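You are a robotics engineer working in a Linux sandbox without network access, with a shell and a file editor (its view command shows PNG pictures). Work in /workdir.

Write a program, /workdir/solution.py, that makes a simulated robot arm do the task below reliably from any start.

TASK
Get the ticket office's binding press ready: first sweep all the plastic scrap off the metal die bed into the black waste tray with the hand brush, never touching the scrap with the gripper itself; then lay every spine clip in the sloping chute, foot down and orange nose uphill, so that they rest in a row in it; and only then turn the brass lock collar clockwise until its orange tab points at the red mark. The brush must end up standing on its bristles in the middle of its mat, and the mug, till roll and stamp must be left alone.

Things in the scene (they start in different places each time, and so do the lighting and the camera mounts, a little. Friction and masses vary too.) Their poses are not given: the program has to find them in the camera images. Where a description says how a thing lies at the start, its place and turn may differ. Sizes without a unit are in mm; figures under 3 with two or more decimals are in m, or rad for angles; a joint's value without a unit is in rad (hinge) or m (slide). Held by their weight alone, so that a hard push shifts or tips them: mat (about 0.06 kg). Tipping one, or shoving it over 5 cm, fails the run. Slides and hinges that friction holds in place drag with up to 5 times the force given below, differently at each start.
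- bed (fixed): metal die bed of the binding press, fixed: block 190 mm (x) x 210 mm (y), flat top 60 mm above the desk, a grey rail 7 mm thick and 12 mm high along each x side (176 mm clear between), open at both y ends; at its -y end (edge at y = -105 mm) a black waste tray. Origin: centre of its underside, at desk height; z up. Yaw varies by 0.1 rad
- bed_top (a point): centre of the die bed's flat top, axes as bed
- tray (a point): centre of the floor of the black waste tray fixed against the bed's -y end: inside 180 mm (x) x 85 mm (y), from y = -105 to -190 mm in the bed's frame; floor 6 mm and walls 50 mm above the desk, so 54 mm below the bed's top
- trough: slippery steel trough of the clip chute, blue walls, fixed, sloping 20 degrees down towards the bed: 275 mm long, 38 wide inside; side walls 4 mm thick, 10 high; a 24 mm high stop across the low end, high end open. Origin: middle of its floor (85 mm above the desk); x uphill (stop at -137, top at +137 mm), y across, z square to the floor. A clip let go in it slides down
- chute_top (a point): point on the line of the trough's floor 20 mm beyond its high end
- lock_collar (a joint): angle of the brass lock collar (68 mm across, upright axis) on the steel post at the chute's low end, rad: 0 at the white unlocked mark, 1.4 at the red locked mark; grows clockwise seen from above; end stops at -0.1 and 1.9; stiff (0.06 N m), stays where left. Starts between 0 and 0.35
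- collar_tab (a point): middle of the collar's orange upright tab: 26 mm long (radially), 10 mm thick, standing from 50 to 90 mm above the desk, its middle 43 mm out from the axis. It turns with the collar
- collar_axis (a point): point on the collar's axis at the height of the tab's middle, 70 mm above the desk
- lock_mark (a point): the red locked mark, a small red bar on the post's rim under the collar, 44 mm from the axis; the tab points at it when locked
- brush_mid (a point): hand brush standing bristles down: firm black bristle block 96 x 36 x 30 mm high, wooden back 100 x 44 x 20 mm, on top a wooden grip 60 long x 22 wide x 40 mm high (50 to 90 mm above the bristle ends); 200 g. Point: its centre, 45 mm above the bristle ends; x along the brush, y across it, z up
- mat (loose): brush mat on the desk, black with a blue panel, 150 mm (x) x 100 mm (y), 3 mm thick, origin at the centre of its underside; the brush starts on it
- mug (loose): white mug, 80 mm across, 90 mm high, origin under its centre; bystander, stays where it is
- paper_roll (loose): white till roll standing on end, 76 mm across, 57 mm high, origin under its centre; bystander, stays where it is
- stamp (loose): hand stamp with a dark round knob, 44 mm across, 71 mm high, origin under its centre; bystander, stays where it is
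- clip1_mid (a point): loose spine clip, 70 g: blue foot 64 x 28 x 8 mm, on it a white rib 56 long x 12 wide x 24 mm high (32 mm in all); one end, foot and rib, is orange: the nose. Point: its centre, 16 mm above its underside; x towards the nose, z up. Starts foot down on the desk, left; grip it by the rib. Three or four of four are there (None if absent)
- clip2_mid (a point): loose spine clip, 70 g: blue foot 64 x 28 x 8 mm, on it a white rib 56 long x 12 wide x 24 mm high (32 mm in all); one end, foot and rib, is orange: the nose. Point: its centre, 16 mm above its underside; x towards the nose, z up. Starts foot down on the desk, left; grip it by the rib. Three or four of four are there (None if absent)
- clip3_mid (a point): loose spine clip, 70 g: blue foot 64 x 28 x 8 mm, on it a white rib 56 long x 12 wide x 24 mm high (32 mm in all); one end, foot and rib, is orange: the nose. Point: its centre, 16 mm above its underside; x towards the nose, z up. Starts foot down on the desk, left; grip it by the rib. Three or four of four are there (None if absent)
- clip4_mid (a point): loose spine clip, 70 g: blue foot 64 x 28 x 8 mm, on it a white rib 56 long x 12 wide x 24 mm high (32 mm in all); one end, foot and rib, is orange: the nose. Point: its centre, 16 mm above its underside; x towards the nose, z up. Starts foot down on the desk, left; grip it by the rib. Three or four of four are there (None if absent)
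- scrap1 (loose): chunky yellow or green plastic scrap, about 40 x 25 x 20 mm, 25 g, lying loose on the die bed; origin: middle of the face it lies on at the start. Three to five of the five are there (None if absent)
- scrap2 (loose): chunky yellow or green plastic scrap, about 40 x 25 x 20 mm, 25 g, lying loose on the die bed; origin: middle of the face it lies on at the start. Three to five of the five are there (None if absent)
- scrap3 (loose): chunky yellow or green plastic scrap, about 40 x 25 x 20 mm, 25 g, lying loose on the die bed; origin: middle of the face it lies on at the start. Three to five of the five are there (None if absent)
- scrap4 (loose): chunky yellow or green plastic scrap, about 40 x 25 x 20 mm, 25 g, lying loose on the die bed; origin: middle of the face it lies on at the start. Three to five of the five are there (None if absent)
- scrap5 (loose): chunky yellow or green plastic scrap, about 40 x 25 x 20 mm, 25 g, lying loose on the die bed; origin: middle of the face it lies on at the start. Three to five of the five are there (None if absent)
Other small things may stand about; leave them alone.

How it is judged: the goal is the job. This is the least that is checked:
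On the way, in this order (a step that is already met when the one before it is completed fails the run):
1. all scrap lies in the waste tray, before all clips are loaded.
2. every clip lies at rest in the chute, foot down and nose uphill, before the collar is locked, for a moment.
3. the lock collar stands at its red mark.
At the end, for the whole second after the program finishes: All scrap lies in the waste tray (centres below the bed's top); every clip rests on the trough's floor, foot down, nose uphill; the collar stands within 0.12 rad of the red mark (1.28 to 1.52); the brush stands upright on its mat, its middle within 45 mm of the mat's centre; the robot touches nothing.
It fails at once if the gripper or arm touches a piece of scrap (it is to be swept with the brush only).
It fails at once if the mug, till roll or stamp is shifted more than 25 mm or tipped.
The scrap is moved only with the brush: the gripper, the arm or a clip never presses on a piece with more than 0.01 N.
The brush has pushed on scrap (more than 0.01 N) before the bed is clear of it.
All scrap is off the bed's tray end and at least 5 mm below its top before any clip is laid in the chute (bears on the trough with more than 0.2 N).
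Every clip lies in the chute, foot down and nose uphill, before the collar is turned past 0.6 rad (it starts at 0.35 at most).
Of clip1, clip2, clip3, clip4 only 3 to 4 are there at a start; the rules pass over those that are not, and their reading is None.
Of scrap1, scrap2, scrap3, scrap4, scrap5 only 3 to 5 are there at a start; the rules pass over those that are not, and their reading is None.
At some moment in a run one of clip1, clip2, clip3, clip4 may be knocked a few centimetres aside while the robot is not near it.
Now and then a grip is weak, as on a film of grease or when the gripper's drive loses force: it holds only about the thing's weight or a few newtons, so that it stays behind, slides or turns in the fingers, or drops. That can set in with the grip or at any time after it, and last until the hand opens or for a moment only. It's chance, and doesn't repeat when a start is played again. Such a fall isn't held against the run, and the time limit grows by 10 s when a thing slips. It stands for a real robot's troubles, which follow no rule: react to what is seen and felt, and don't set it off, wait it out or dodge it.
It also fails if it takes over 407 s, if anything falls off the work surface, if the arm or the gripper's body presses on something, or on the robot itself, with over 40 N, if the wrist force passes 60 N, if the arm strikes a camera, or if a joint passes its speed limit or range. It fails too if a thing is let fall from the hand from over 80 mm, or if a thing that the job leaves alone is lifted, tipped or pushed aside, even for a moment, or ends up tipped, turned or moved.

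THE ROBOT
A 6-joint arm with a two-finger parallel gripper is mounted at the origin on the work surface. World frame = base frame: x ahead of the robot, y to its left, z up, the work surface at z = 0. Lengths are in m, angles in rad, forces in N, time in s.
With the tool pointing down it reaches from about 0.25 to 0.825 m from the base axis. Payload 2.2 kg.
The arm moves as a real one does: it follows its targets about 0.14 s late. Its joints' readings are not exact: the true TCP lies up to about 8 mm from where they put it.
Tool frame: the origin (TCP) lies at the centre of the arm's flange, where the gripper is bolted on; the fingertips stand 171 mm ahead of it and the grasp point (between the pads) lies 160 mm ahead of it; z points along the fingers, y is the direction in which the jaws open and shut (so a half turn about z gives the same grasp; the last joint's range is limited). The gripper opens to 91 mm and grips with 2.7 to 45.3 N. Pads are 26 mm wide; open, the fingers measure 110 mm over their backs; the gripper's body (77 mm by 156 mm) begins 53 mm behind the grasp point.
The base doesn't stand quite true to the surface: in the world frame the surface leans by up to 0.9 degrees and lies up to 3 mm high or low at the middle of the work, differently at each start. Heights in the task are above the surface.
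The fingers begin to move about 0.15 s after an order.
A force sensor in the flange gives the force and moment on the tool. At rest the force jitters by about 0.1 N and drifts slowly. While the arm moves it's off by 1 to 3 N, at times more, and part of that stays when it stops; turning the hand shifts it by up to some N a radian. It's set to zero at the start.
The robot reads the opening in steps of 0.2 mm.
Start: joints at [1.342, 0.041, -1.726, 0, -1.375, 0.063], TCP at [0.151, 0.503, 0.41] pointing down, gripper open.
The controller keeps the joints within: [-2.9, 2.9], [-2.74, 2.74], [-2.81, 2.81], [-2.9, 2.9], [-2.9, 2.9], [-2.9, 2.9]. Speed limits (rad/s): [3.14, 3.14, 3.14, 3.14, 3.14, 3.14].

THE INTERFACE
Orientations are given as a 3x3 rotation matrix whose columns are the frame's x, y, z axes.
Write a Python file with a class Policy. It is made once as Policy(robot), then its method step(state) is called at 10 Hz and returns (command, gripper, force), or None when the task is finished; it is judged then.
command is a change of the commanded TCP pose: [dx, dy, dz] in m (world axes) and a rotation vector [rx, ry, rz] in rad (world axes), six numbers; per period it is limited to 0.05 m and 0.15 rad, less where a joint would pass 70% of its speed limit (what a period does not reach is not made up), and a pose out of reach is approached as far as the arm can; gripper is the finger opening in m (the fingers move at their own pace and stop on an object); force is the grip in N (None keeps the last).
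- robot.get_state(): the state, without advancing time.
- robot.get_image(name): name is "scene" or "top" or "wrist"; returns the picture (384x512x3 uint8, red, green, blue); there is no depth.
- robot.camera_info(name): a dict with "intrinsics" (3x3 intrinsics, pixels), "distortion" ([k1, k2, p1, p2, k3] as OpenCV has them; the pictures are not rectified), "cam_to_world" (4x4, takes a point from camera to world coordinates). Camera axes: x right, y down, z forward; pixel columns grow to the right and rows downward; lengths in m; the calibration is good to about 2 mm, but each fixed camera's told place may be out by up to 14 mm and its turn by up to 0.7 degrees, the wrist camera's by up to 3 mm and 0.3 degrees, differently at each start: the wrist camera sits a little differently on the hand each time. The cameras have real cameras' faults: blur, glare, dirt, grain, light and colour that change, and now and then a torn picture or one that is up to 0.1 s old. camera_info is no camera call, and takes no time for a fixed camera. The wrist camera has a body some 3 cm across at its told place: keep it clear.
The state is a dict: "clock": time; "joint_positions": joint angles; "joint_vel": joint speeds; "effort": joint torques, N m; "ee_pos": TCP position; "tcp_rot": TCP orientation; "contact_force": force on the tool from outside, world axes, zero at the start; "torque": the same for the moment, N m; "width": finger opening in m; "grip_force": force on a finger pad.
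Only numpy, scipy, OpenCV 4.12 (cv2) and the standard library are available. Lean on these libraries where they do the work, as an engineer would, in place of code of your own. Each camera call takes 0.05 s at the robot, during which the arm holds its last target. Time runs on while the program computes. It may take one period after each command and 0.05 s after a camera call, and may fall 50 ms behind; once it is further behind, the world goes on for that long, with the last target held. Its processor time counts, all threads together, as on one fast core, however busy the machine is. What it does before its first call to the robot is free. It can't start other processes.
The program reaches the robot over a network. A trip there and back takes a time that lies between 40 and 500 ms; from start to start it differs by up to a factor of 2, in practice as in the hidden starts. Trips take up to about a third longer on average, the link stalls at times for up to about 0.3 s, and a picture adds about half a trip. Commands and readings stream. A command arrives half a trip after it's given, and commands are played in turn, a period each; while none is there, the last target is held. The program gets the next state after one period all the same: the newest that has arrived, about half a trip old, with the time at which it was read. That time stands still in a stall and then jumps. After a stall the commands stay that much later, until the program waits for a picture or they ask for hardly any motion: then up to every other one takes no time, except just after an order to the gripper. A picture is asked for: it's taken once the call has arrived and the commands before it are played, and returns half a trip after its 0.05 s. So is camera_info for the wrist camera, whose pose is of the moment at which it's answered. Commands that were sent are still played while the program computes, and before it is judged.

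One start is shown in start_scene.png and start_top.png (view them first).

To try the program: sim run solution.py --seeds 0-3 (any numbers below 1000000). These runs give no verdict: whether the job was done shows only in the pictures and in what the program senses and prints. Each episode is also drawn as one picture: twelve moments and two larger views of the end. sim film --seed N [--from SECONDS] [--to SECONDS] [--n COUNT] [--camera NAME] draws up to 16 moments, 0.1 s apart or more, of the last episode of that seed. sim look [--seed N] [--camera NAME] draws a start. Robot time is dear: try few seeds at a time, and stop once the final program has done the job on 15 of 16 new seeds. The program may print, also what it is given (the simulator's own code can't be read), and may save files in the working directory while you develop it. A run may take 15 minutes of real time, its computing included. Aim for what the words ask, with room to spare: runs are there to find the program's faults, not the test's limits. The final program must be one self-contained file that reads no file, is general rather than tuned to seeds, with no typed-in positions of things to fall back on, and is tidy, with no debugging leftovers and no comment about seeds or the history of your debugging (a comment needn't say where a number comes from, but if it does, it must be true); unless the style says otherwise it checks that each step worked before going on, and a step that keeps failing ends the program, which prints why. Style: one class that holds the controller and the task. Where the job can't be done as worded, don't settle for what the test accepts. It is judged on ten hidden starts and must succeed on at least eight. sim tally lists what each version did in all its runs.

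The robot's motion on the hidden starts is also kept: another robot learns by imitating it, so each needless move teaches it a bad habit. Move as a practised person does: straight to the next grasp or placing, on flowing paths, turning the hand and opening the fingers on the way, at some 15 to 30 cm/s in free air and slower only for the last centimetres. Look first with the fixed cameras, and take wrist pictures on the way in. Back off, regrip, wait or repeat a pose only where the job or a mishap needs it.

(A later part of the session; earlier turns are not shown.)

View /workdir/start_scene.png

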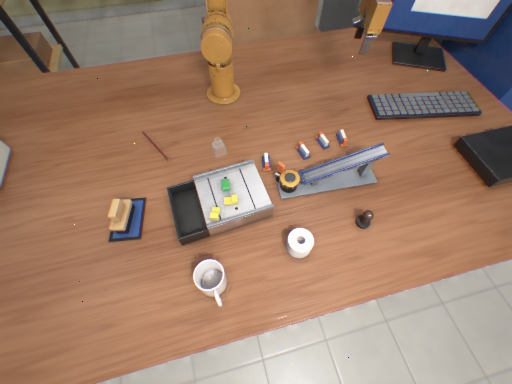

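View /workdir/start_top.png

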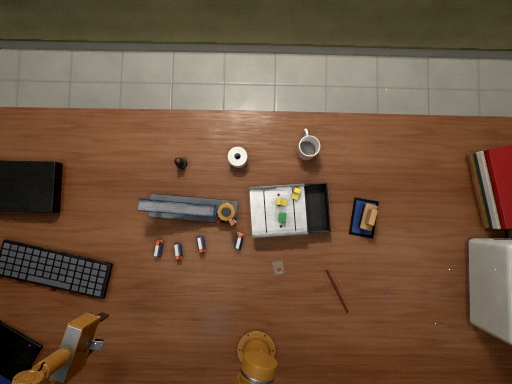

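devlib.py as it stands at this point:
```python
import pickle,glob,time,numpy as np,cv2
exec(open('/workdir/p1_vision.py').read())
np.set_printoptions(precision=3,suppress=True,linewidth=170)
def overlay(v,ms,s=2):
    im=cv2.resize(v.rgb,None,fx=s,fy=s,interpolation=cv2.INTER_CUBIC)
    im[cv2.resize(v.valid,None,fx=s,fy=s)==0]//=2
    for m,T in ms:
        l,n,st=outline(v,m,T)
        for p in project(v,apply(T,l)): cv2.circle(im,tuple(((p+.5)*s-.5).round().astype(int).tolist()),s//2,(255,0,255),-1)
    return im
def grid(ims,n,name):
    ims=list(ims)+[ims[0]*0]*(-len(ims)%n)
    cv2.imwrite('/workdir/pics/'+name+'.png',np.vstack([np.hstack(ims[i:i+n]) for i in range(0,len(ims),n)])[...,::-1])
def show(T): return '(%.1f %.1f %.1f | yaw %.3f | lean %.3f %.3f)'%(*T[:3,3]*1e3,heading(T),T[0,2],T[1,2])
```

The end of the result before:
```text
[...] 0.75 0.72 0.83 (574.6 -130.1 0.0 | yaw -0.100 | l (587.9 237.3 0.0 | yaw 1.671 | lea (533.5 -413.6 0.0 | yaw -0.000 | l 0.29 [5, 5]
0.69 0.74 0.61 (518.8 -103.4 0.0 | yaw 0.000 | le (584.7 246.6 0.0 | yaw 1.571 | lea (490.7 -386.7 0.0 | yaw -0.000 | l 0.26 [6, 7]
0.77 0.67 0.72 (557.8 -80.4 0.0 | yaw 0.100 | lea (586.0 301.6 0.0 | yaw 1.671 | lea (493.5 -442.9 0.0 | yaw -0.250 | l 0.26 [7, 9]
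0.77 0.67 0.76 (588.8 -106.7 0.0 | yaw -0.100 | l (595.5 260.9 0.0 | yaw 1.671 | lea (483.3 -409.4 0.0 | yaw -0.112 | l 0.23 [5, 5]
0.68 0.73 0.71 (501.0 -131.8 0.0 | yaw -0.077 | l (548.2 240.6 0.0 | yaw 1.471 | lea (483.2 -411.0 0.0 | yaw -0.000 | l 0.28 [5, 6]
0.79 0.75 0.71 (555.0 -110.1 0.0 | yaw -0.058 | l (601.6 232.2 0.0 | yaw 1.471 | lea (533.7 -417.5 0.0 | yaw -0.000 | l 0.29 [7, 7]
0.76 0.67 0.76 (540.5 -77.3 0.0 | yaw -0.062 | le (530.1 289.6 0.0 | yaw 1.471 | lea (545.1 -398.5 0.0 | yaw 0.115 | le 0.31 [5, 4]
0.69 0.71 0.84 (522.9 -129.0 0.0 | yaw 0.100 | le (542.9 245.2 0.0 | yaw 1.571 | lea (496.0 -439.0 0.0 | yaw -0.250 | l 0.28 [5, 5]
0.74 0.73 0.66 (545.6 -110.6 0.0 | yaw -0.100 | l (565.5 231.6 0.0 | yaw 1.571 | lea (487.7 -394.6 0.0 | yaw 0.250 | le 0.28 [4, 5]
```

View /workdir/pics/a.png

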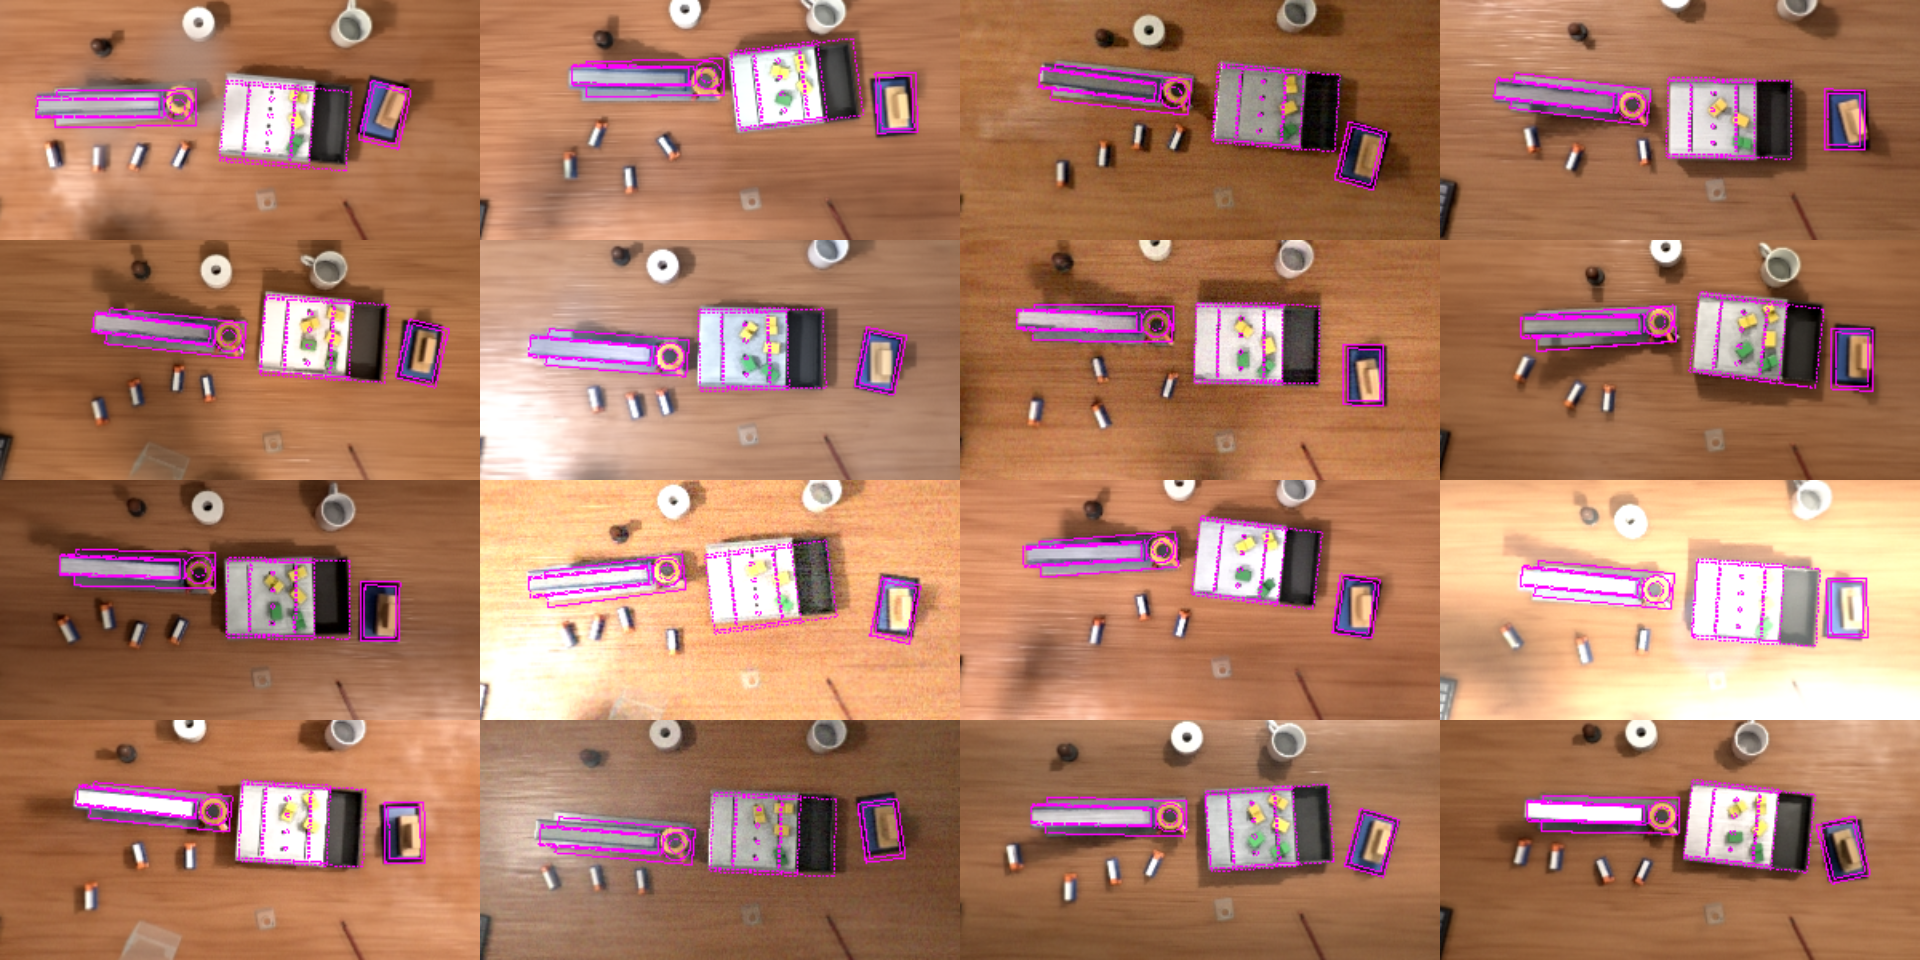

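```bash
cd /workdir; cat > p2_task.py <<'E'


# ------------------------------------------------------------------ controller and task

FAST, SLOW, SWEEP = 0.28, 0.07, 0.14    # m/s: in free air, on the last centimetres, while sweeping
TURN_RATE = 1.15                        # rad/s
EASING = np.array([1, 2, 3, 3, 2, 1]) / 12
BRUSH_GRIP, CLIP_GRIP = 69 * MM, 26 * MM    # height of the grasp point above the thing's underside
ATTEMPTS = 4


class Policy:
    def __init__(self, robot):
        self.robot = robot
        self.job = self.run()
        self.state = self.hand = self.sent = None
        self.opening, self.force = 0.091, 20.0

    def step(self, state):
        self.state = state
        try:
            next(self.job)
        except StopIteration:
            return None
        except RuntimeError as reason:
            print("Stopped:", reason)
            return None
        flange = frame(self.hand[:3], self.hand[3], self.hand[4:]) @ DOWN @ shift(z=-GRASP)
        turn = Rotation.from_matrix(flange[:3, :3] @ self.sent[:3, :3].T).as_rotvec()
        command, self.sent = np.r_[flange[:3, 3] - self.sent[:3, 3], turn], flange
        return command, self.opening, self.force

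    def note(self, *words):
        pass

    # ---- motion; a hand pose is an upright frame at the grasp point with x towards the wrist camera

    def flange(self):
        T = shift(*self.state["ee_pos"])
        T[:3, :3] = self.state["tcp_rot"]
        return T

    def pose(self):
        return frame(self.hand[:3], self.hand[3], self.hand[4:])

    def move(self, *legs, limit=25.0, holding=0.0):
        """Follow legs (pose, speed) in one flowing path; False if it met a force or lost what it held."""
        path, times = [self.hand], [0.0]
        for pose, speed in legs:
            goal = coordinates(pose) if np.ndim(pose) == 2 else pose
            change = goal - path[-1]
            times.append(times[-1] + max(np.linalg.norm(change[:3]) / speed,
                                         np.linalg.norm(change[3:]) / TURN_RATE, 1e-3))
            path.append(goal)
        n = int(np.ceil(times[-1] / PERIOD))
        ticks = np.arange(-2, n + 4) * times[-1] / n
        samples = np.transpose([np.interp(ticks, times, column) for column in np.transpose(path)])
        unloaded = self.state["contact_force"]
        for self.hand in convolve1d(samples, EASING, axis=0, mode="nearest"):
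            yield
            if np.linalg.norm(self.state["contact_force"] - unloaded) > limit:
                self.note("force", self.state["contact_force"] - unloaded)
                return False
            if self.state["width"] < holding:
                self.note("lost")
                return False
        return True

    def wait(self, seconds):
        for _ in range(round(seconds / PERIOD)):
            yield

    def grip(self, width, force):
        self.opening, self.force = 0.0, force
        for _ in range(30):
            before = self.state
            yield
            if self.state["clock"] > before["clock"] and self.state["width"] < width + 5 * MM \
                    and abs(self.state["width"] - before["width"]) < 0.5 * MM:
                break
        self.note("grip", self.state["width"], self.state["grip_force"])
        return abs(self.state["width"] - width) < 3 * MM

    def release(self, opening):
        self.opening = opening
        yield from self.wait(0.4)

    # ---- pictures

    def fixed_views(self):
        views = []
        for name in ("top", "scene"):
            info = self.robot.camera_info(name)
            views.append(make_view(self.robot.get_image(name), info, np.asarray(info["cam_to_world"])))
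        return views

    def look(self):
        yield from self.wait(0.1)
        image = self.robot.get_image("wrist")
        self.state = self.robot.get_state()
        self.sent = self.flange()
        self.hand = coordinates(self.sent @ shift(z=GRASP) @ DOWN)
        view = make_view(image, self.lens, self.sent @ self.mount)
        return without(view, hand_model(self.state["width"]), self.sent)

    def calibrate(self):
        self.lens = self.robot.camera_info("wrist")
        self.sent = self.flange()
        self.hand = coordinates(self.sent @ shift(z=GRASP) @ DOWN)
        self.mount = relative(self.sent, self.lens["cam_to_world"])
        view = make_view(self.robot.get_image("wrist"), self.lens, self.mount)
        share, seen = fit(view, hand_model(self.state["width"]), np.eye(4), (0.003, 0.003, 0.002, 1e-5, 1e-5, 1e-5))
        self.note("fingers", share, seen)
        if share > 0.4:
            self.mount = relative(seen, self.mount)

    def run(self):
        views = self.fixed_views()
        self.calibrate()
        _, self.bed = spot(views, BED, shift(x=0.54), (0.28, 0.6), 15 * MM, (-0.1, 0, 0.1))
        views = [without(view, BED, self.bed) for view in views]
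        _, self.chute = spot(views, CHUTE, frame(apply(self.bed, (0, 0.4, 0)), np.pi / 2), 0.2, 10 * MM, (-0.1, 0, 0.1))
        _, self.mat = spot(views, MAT_WITH_BRUSH, shift(*apply(self.bed, (0, -0.35, 0))), 0.25, 10 * MM, (-0.25, 0, 0.25))
        yield from self.sweep()
        yield from self.load()
        yield from self.lock()

    def sweep(self):
        self.opening = 60 * MM
        yield from self.move((self.bed @ shift(-0.035, -0.05, 0.27), FAST))
        view = yield from self.look()
        share, self.bed = measure(view, BED, self.bed, np.arange(-0.09, 0.1, 0.03))
        scrap, seen = find_scrap(view, self.bed)
        self.note("bed", share, self.bed, len(scrap), seen, scrap.max(0), view, BED)
        yield from self.move((self.mat @ shift(-0.01, 0, 0.17), FAST))
        view = yield from self.look()
        share, self.mat = measure(view, MAT_WITH_BRUSH, self.mat, np.arange(-0.2, 0.21, 0.05))
        self.note("mat", share, self.mat, view, MAT_WITH_BRUSH)
        score, brush = search(view, BRUSH, self.mat @ ON_MAT, 25 * MM, 2.5 * MM, np.arange(-0.4, 0.41, 0.08))
        share, brush = fit(view, BRUSH, brush, (0.01, 0.01, 0.0005, 0.001, 0.001, 0.2))
        self.note("brush", score, share, brush, view, BRUSH)
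        grasp = brush @ shift(z=BRUSH_GRIP)
        yield from self.move((grasp @ shift(z=0.035), FAST), (grasp, 0.1))
        yield from self.grip(22 * MM, 35)
        start = min(scrap[:, 1].max() + 0.04, 0.1)
        def lane(x, y, z):
            return self.bed @ shift(x, y, BED_TOP + BRUSH_GRIP + z)
        legs = [(grasp @ shift(z=0.085), FAST), (lane(-0.01, -0.17, 0.045), FAST)]
        for x in (-0.035, 0.035):
            legs += [(lane(x, start + 0.005, 0.042), FAST), (lane(x, start + 0.005, 0.012), 0.15), (lane(x, start, 0.003), SLOW)]
            legs += [(lane(x, BED_EDGE - 0.005, 0.003), SWEEP), (lane(x, BED_EDGE - 0.005, 0.045), FAST)]
            if x < 0 and hasattr(self, "touch"):
                yield from self.move(*legs[:-2])
                yield from self.touch()
                legs = legs[-2:]
        yield from self.move(*legs, (lane(0.02, -0.15, 0.07), FAST), holding=0.015)
        view = yield from self.look()
        scrap, seen = find_scrap(without(view, BRUSH, self.pose() @ shift(z=-BRUSH_GRIP)), self.bed)
        share, brush = fit(view, BRUSH, self.pose() @ shift(z=-BRUSH_GRIP), (0.005, 0.001, 0.005, 0.01, 0.1, 0.01))
        self.note("after", len(scrap), seen, share, relative(self.pose(), brush), brush, view, BRUSH)
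        rest = self.mat @ ON_MAT @ shift(z=BRUSH_GRIP + 0.001)
        yield from self.move((rest @ shift(z=0.1), FAST), (rest @ shift(z=0.02), FAST), (rest, SLOW), holding=0.015)
        yield from self.release(50 * MM)
        self.exit = [(rest @ shift(z=0.08), FAST)]

    def load(self):
        across = frame(yaw=-np.pi / 2)
        yield from self.move(*self.exit, (self.chute @ shift(0, 0.11, 0.30) @ across, FAST))
        view = yield from self.look()
        share, self.chute = measure(view, CHUTE, self.chute, np.arange(-0.09, 0.1, 0.03))
        self.note("chute", share, self.chute, view, CHUTE)
        clips = []
        for place in clip_places(view, self.chute)[:6]:
            score, clip = find_clip(view, place, 20 * MM)
            self.note("clip?", score, clip, view, CLIP)
            if score > 0.5 and all(np.linalg.norm(clip[:3, 3] - c[:3, 3]) > 0.025 for c in clips):
                clips.append(clip)
        clips.sort(key=lambda c: relative(self.chute, c)[0, 3])
        legs = []
        for k, clip in enumerate(clips):
            self.opening = 44 * MM if k == 0 else self.opening
            if k:
                yield from self.move(*legs, (facing(clip, 0) @ shift(z=0.12), FAST))
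                self.opening = 44 * MM
                view = yield from self.look()
                score, clip = find_clip(view, clip, 40 * MM)
                self.note("clip", score, clip, view, CLIP)
            grasp = facing(clip, 0) @ shift(z=CLIP_GRIP)
            held = relative(grasp, clip)
            yield from self.move((grasp @ shift(z=0.05), FAST), (grasp @ shift(z=0.015), FAST), (grasp, SLOW))
            yield from self.grip(12 * MM, 25)
            slot = TROUGH @ shift(x=-0.1375 + CLIP_LENGTH * (k + 0.5) + 0.013)
            hover = coordinates(self.chute @ slot @ shift(z=0.042) @ np.linalg.inv(held))
            lift, via = self.hand + 0.3 * (hover - self.hand), self.hand + 0.7 * (hover - self.hand)
            lift[:3] = *self.hand[:2], hover[2] - 0.03
            via[:3] = *(self.hand[:2] + 0.45 * (hover - self.hand)[:2]), hover[2] + 0.005
            yield from self.move((grasp @ shift(z=0.02), FAST), (lift, FAST), (via, FAST), (hover, FAST), holding=0.008)
            view = yield from self.look()
            share, clip = fit(view, LOADED_CLIP, self.pose() @ held, (0.003, 0.003, 0.003, 0.03, 0.03, 0.03))
            self.note("held", share, relative(self.pose(), clip), clip, view, LOADED_CLIP)
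            view = without(view, CLIP, clip)
            for j in range(k):
                view = without(view, CLIP, self.chute @ TROUGH @ shift(x=-0.1375 + CLIP_LENGTH * (j + 0.5)))
            share, chute = best_of(fit(view, CHUTE, self.chute @ shift(y=y), (0.005, 0.003, 0.002, 0.005, 0.005, 0.01), prior=self.chute) for y in (-0.004, 0, 0.004))
            self.note("trough", share, relative(self.chute @ slot, chute @ slot), chute, view, CHUTE)
            place = chute @ slot @ shift(z=0.002) @ np.linalg.inv(held)
            yield from self.move((place @ shift(z=0.015), 0.15), (place, 0.05))
            yield from self.release(26 * MM)
            legs = [(place @ shift(z=0.045), FAST)]
        yield from self.move(*legs, (self.chute @ shift(-0.04, 0.06, 0.24) @ across, FAST))
        view = yield from self.look()
        bare = view
        for j in range(len(clips)):
            bare = without(bare, CLIP, self.chute @ TROUGH @ shift(x=-0.1375 + CLIP_LENGTH * (j + 0.5)))
        share, self.chute = fit(bare, CHUTE, self.chute, (0.005, 0.005, 0.004, 0.005, 0.005, 0.01))
        self.note("chute", share, self.chute, bare, CHUTE)
        for j in range(4):
            T = self.chute @ TROUGH @ shift(x=-0.1375 + CLIP_LENGTH * (j + 0.5))
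            share, clip = fit(view, LOADED_CLIP, T, (0.003, 0.003, 0.001, 0.003, 0.003, 0.05))
            self.note("row", share, correlate(view, LOADED_CLIP, clip), relative(T, clip), clip, view, LOADED_CLIP)
        share, self.tab = find_tab(view, self.chute)
        self.note("tab", share, LOCKED - self.tab + 1.4, self.chute @ POST @ frame(yaw=self.tab), view, TAB)

    def lock(self):
        def at(angle, z=0.0):
            return self.chute @ POST @ frame(yaw=angle) @ shift(0.046, 0, 0.083 + z) @ frame(yaw=np.pi)
        self.opening = 34 * MM
        yield from self.move((at(self.tab, 0.06), FAST))
        view = yield from self.look()
        share, self.chute = fit(view, CHUTE, self.chute, (0.005, 0.005, 0.003, 0.005, 0.005, 0.01))
        self.note("chute", share, self.chute, view, CHUTE)
        share, self.tab = find_tab(view, self.chute)
        self.note("tab", share, LOCKED - self.tab + 1.4, self.chute @ POST @ frame(yaw=self.tab), view, TAB)
        yield from self.move((at(self.tab, 0.015), FAST), (at(self.tab), SLOW))
        yield from self.grip(10 * MM, 15)
        yield from self.move(*((at(a), SLOW) for a in np.linspace(self.tab, LOCKED, 15)[1:]))
        yield from self.release(20 * MM)
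        yield from self.move((at(LOCKED, 0.07), FAST))
        view = yield from self.look()
        share, self.chute = fit(view, CHUTE, self.chute, (0.005, 0.005, 0.003, 0.005, 0.005, 0.01))
        self.note("chute", share, self.chute, view, CHUTE)
        share, self.tab = find_tab(view, self.chute)
        self.note("tab", share, LOCKED - self.tab + 1.4, self.chute @ POST @ frame(yaw=self.tab), view, TAB)
E
cat > p3_dev.py <<'E'

import pickle, os, traceback
Core = Policy
def _show(T): return '(%.1f %.1f %.1f|%.3f|%.3f %.3f)'%(*T[:3,3]*1e3,heading(T),T[0,2],T[1,2])
class Spy:
    def __init__(s, r, p): s.r=r; s.p=p
    def get_state(s): return s.r.get_state()
    def camera_info(s,n):
        i=s.r.camera_info(n); s.p.rec['info'][n]=i; return i
    def get_image(s,n):
        im=s.r.get_image(n); s.p.rec['pics'].append((n,im,s.r.get_state(),len(s.p.rec['log']))); return im
class Policy(Core):
    def __init__(s, robot):
        s.rec=dict(info={},pics=[],log=[],notes=[]); super().__init__(Spy(robot,s))
    def note(s,*w):
        txt=' '.join(_show(x) if np.shape(x)==(4,4) else ('%.3f'%x if isinstance(x,(float,np.floating)) else str(np.round(x,3)) if isinstance(x,np.ndarray) else str(x)) for x in w if not isinstance(x,SimpleNamespace))
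        txt='%.1f #%d %s'%(s.state['clock'],len(s.rec['pics'])-1,txt)
        ns=[x for x in w if isinstance(x,SimpleNamespace)]; o=None
        if len(ns)==2: o=(ns[0].pose,np.packbits(ns[0].valid),[k for k,v in globals().items() if v is ns[1]][0],[x for x in w if np.shape(x)==(4,4)][-1])
        s.rec['notes'].append((txt,len(s.rec['pics'])-1,o))
    def step(s,st):
        try: c=super().step(st)
        except Exception: traceback.print_exc(); print(traceback.format_exc()); c=None
        s.rec['log'].append((st,s.hand,s.opening,s.force))
        if c is None:
            s.rec['mount']=s.mount
            s.rec['end']={k:getattr(s,k,None) for k in ('bed','chute','mat')}
            pickle.dump(s.rec,open('/workdir/data/last.pkl','wb'))
        return c
E
cat > touch.txt <<'E'
    def touch(s):
        yield from s.wait(.6); f0=s.state['contact_force'].copy(); z0=s.hand[2]
        for i in range(14):
            s.hand=s.hand-np.r_[0,0,.0005,0,0,0]; yield from s.wait(.6)
            f=s.state['contact_force']-f0; s.note('touch',(z0-s.hand[2])*1e3,f,(s.state['ee_pos'][2]-s.sent[2,3])*1e3)
            if f[2]>10: break
        s.hand[2]=z0; yield
E
cat > go.sh <<'E'
#!/bin/bash
# usage: go.sh seed...   (EXTRA=file appended to the wrapper)
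cd /workdir; cat p1_vision.py p2_task.py p3_dev.py $EXTRA > dev.py
for s in "$@"; do rm -f data/last.pkl; sim run dev.py --seeds $s-$s | grep -v '^1 run'; mv data/last.pkl data/run_$s.pkl; cp data/run_$s.pkl data/all_${s}_$(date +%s).pkl; python3 rep.py $s $QUIET; done
E
chmod +x go.sh
cat > rep.py <<'E'
from devlib import *
import sys
s=sys.argv[1]; r=pickle.load(open(f'data/run_{s}.pkl','rb'))
if len(sys.argv)<3:
    for t,k,o in r['notes']: print('  ',t)
ims=[]
for i,(n,im,st,k) in enumerate(r['pics']):
    os_=[o for t,k,o in r['notes'] if k==i and o]
    if os_:
        v=make_view(im,r['info']['wrist'],os_[0][0]); v.valid=np.unpackbits(os_[0][1]).reshape(384,512)
        im=cv2.resize(overlay(v,[(globals()[o[2]],o[3]) for o in os_],2),(512,384),interpolation=cv2.INTER_AREA)
    im=im.copy(); cv2.putText(im,'#%d %.1f'%(i,st['clock']),(3,378),0,.6,(0,255,0),2); ims.append(im)
grid(ims,4 if len(ims)<=20 else 5,'run_'+s)
E
EXTRA=touch.txt ./go.sh 0
```

View /workdir/pics/run_0.png

```text
seed 0: ran (81.48 s, 0.81 s of it while the program computed)
  peaks (forces smoothed over 0.04 s; joint_speed as a share of its limit): {'wrist_N': 33.96, 'joint_speed': 0.51}
seed 0 drawn, picture: /workdir/pics/film_20_0.png
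   0.0 #2 fingers 0.557 (-1.0 0.7 -0.3|-0.000|-0.000 -0.000)
   6.0 #3 bed 0.740 (527.3 -78.5 9.7|-0.103|-0.002 -0.000) 749 1.000 [ 0.07  -0.049]
   8.3 #4 mat 0.766 (546.3 -368.4 4.7|-0.258|-0.001 0.000)
   8.3 #4 brush 0.368 0.777 (550.7 -379.6 7.9|-0.420|-0.001 0.000)
   10.7 #4 grip 0.022 35.000
   14.3 #4 touch 0.500 [-0.005  0.317  0.113] -0.129
   14.9 #4 touch 1.000 [-0.255 -0.002  0.011] 0.195
   15.5 #4 touch 1.500 [-0.256 -0.218 -0.178] -0.607
   16.1 #4 touch 2.000 [0.529 0.071 0.089] -0.252
   16.7 #4 touch 2.500 [-0.354  0.302 -0.238] -0.245
   17.3 #4 touch 3.000 [ 0.002 -0.261 -0.41 ] 0.139
   17.9 #4 touch 3.500 [ 0.479  0.39  -0.391] 0.388
   18.5 #4 touch 4.000 [ 0.534 -0.329  0.299] -0.196
   19.1 #4 touch 4.500 [ 0.644 -0.529 -0.188] -0.217
   19.7 #4 touch 5.000 [ 0.758 -0.059 -0.263] 0.157
   20.3 #4 touch 5.500 [0.247 0.114 0.398] -0.164
   20.9 #4 touch 6.000 [ 0.56  -0.047  0.048] 0.032
   21.5 #4 touch 6.500 [0.009 0.674 4.028] 0.459
   22.1 #4 touch 7.000 [-0.608  0.515  7.933] 0.941
   26.4 #5 after 0 0.706 0.628 (-0.9 0.4 -67.9|-0.001|-0.009 0.001) (530.6 -229.3 140.0|-0.104|-0.010 0.002)
   32.7 #6 chute 0.875 (558.7 310.6 11.1|1.611|0.002 -0.013)
   32.7 #6 clip? 0.861 (433.5 133.6 10.0|-0.434|-0.012 0.004)
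   32.7 #6 clip? 0.810 (426.8 241.0 11.8|2.757|0.012 -0.003)
   32.7 #6 clip? 0.738 (424.1 335.5 11.7|3.105|0.013 0.001)
   32.7 #6 clip? 0.428 (290.9 608.8 15.4|2.940|0.013 -0.001)
   32.7 #6 clip? 0.635 (437.8 446.7 13.4|0.240|-0.012 -0.005)
   35.9 #6 grip 0.012 24.962
   39.1 #7 held 0.611 (1.1 0.0 -25.8|0.008|0.004 -0.036) (562.2 209.2 102.6|1.620|0.052 -0.347)
   39.1 #7 trough 0.986 (0.6 -4.2 3.3|0.003|0.001 -0.001) (562.6 310.1 14.3|1.614|0.002 -0.011)
   43.9 #8 clip 0.744 (427.6 239.7 11.2|2.764|0.012 -0.004)
   46.1 #8 grip 0.012 24.946
   48.6 #9 held 0.674 (-1.0 -0.3 -26.8|-3.138|0.010 -0.013) (559.4 269.4 125.1|1.615|0.003 -0.363)
   48.6 #9 trough 0.783 (-1.1 -2.6 2.0|0.001|0.000 0.008) (561.9 309.0 12.6|1.609|-0.006 -0.013)
   53.0 #10 clip 0.679 (423.5 333.6 11.1|3.075|0.013 0.000)
   55.2 #10 grip 0.012 24.936
   57.9 #11 held 0.911 (1.2 -0.2 -25.9|-3.140|0.007 -0.016) (556.8 327.4 146.5|1.613|0.002 -0.362)
   57.9 #11 trough 0.901 (1.3 -2.1 0.8|-0.002|-0.000 0.010) (561.4 311.6 12.4|1.605|-0.007 -0.013)
   62.5 #12 clip 0.770 (436.3 445.6 15.1|0.252|-0.012 -0.005)
   64.7 #12 grip 0.012 24.947
   67.4 #13 held 0.736 (1.1 0.9 -24.0|0.016|0.010 -0.023) (554.0 388.7 172.3|1.630|0.038 -0.342)
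   67.4 #13 trough 0.929 (-1.8 -2.1 1.3|-0.001|-0.002 -0.001) (560.7 308.8 11.5|1.610|0.003 -0.015)
   69.0 #13 force [  6.453  14.066 -30.499]
   69.8 #14 chute 0.702 (557.2 307.8 14.2|1.610|0.004 -0.014)
   69.8 #14 row 0.000 [0.] (0.0 0.0 -0.0|-0.000|-0.000 0.000) (561.2 208.0 61.7|1.609|0.017 -0.355)
   69.8 #14 row 0.000 [0.] (0.0 -0.0 -0.0|-0.000|-0.000 0.000) (559.0 267.8 84.4|1.609|0.017 -0.355)
   69.8 #14 row 0.000 [0.] (0.0 0.0 0.0|-0.000|-0.000 0.000) (556.7 327.6 107.2|1.609|0.017 -0.355)
   69.8 #14 row 0.228 [0.479] (5.1 -0.5 -1.8|-0.033|0.000 0.013) (554.7 392.8 130.1|1.573|0.004 -0.356)
   69.8 #14 tab 0.000 1.950 (564.1 131.4 11.6|2.016|0.004 -0.014)
   73.5 #15 chute 0.677 (561.5 306.7 11.9|1.610|0.001 -0.018)
   73.5 #15 tab 0.444 0.322 (568.4 130.4 8.8|-2.639|0.001 -0.018)
   76.8 #15 grip 0.010 14.995
   77.7 #15 force [-12.644  -3.052  23.   ]
   79.9 #16 chute 0.573 (563.4 306.7 15.4|1.604|-0.003 -0.017)
   79.9 #16 tab 0.458 0.980 (569.3 130.3 12.4|2.980|-0.003 -0.017)
```

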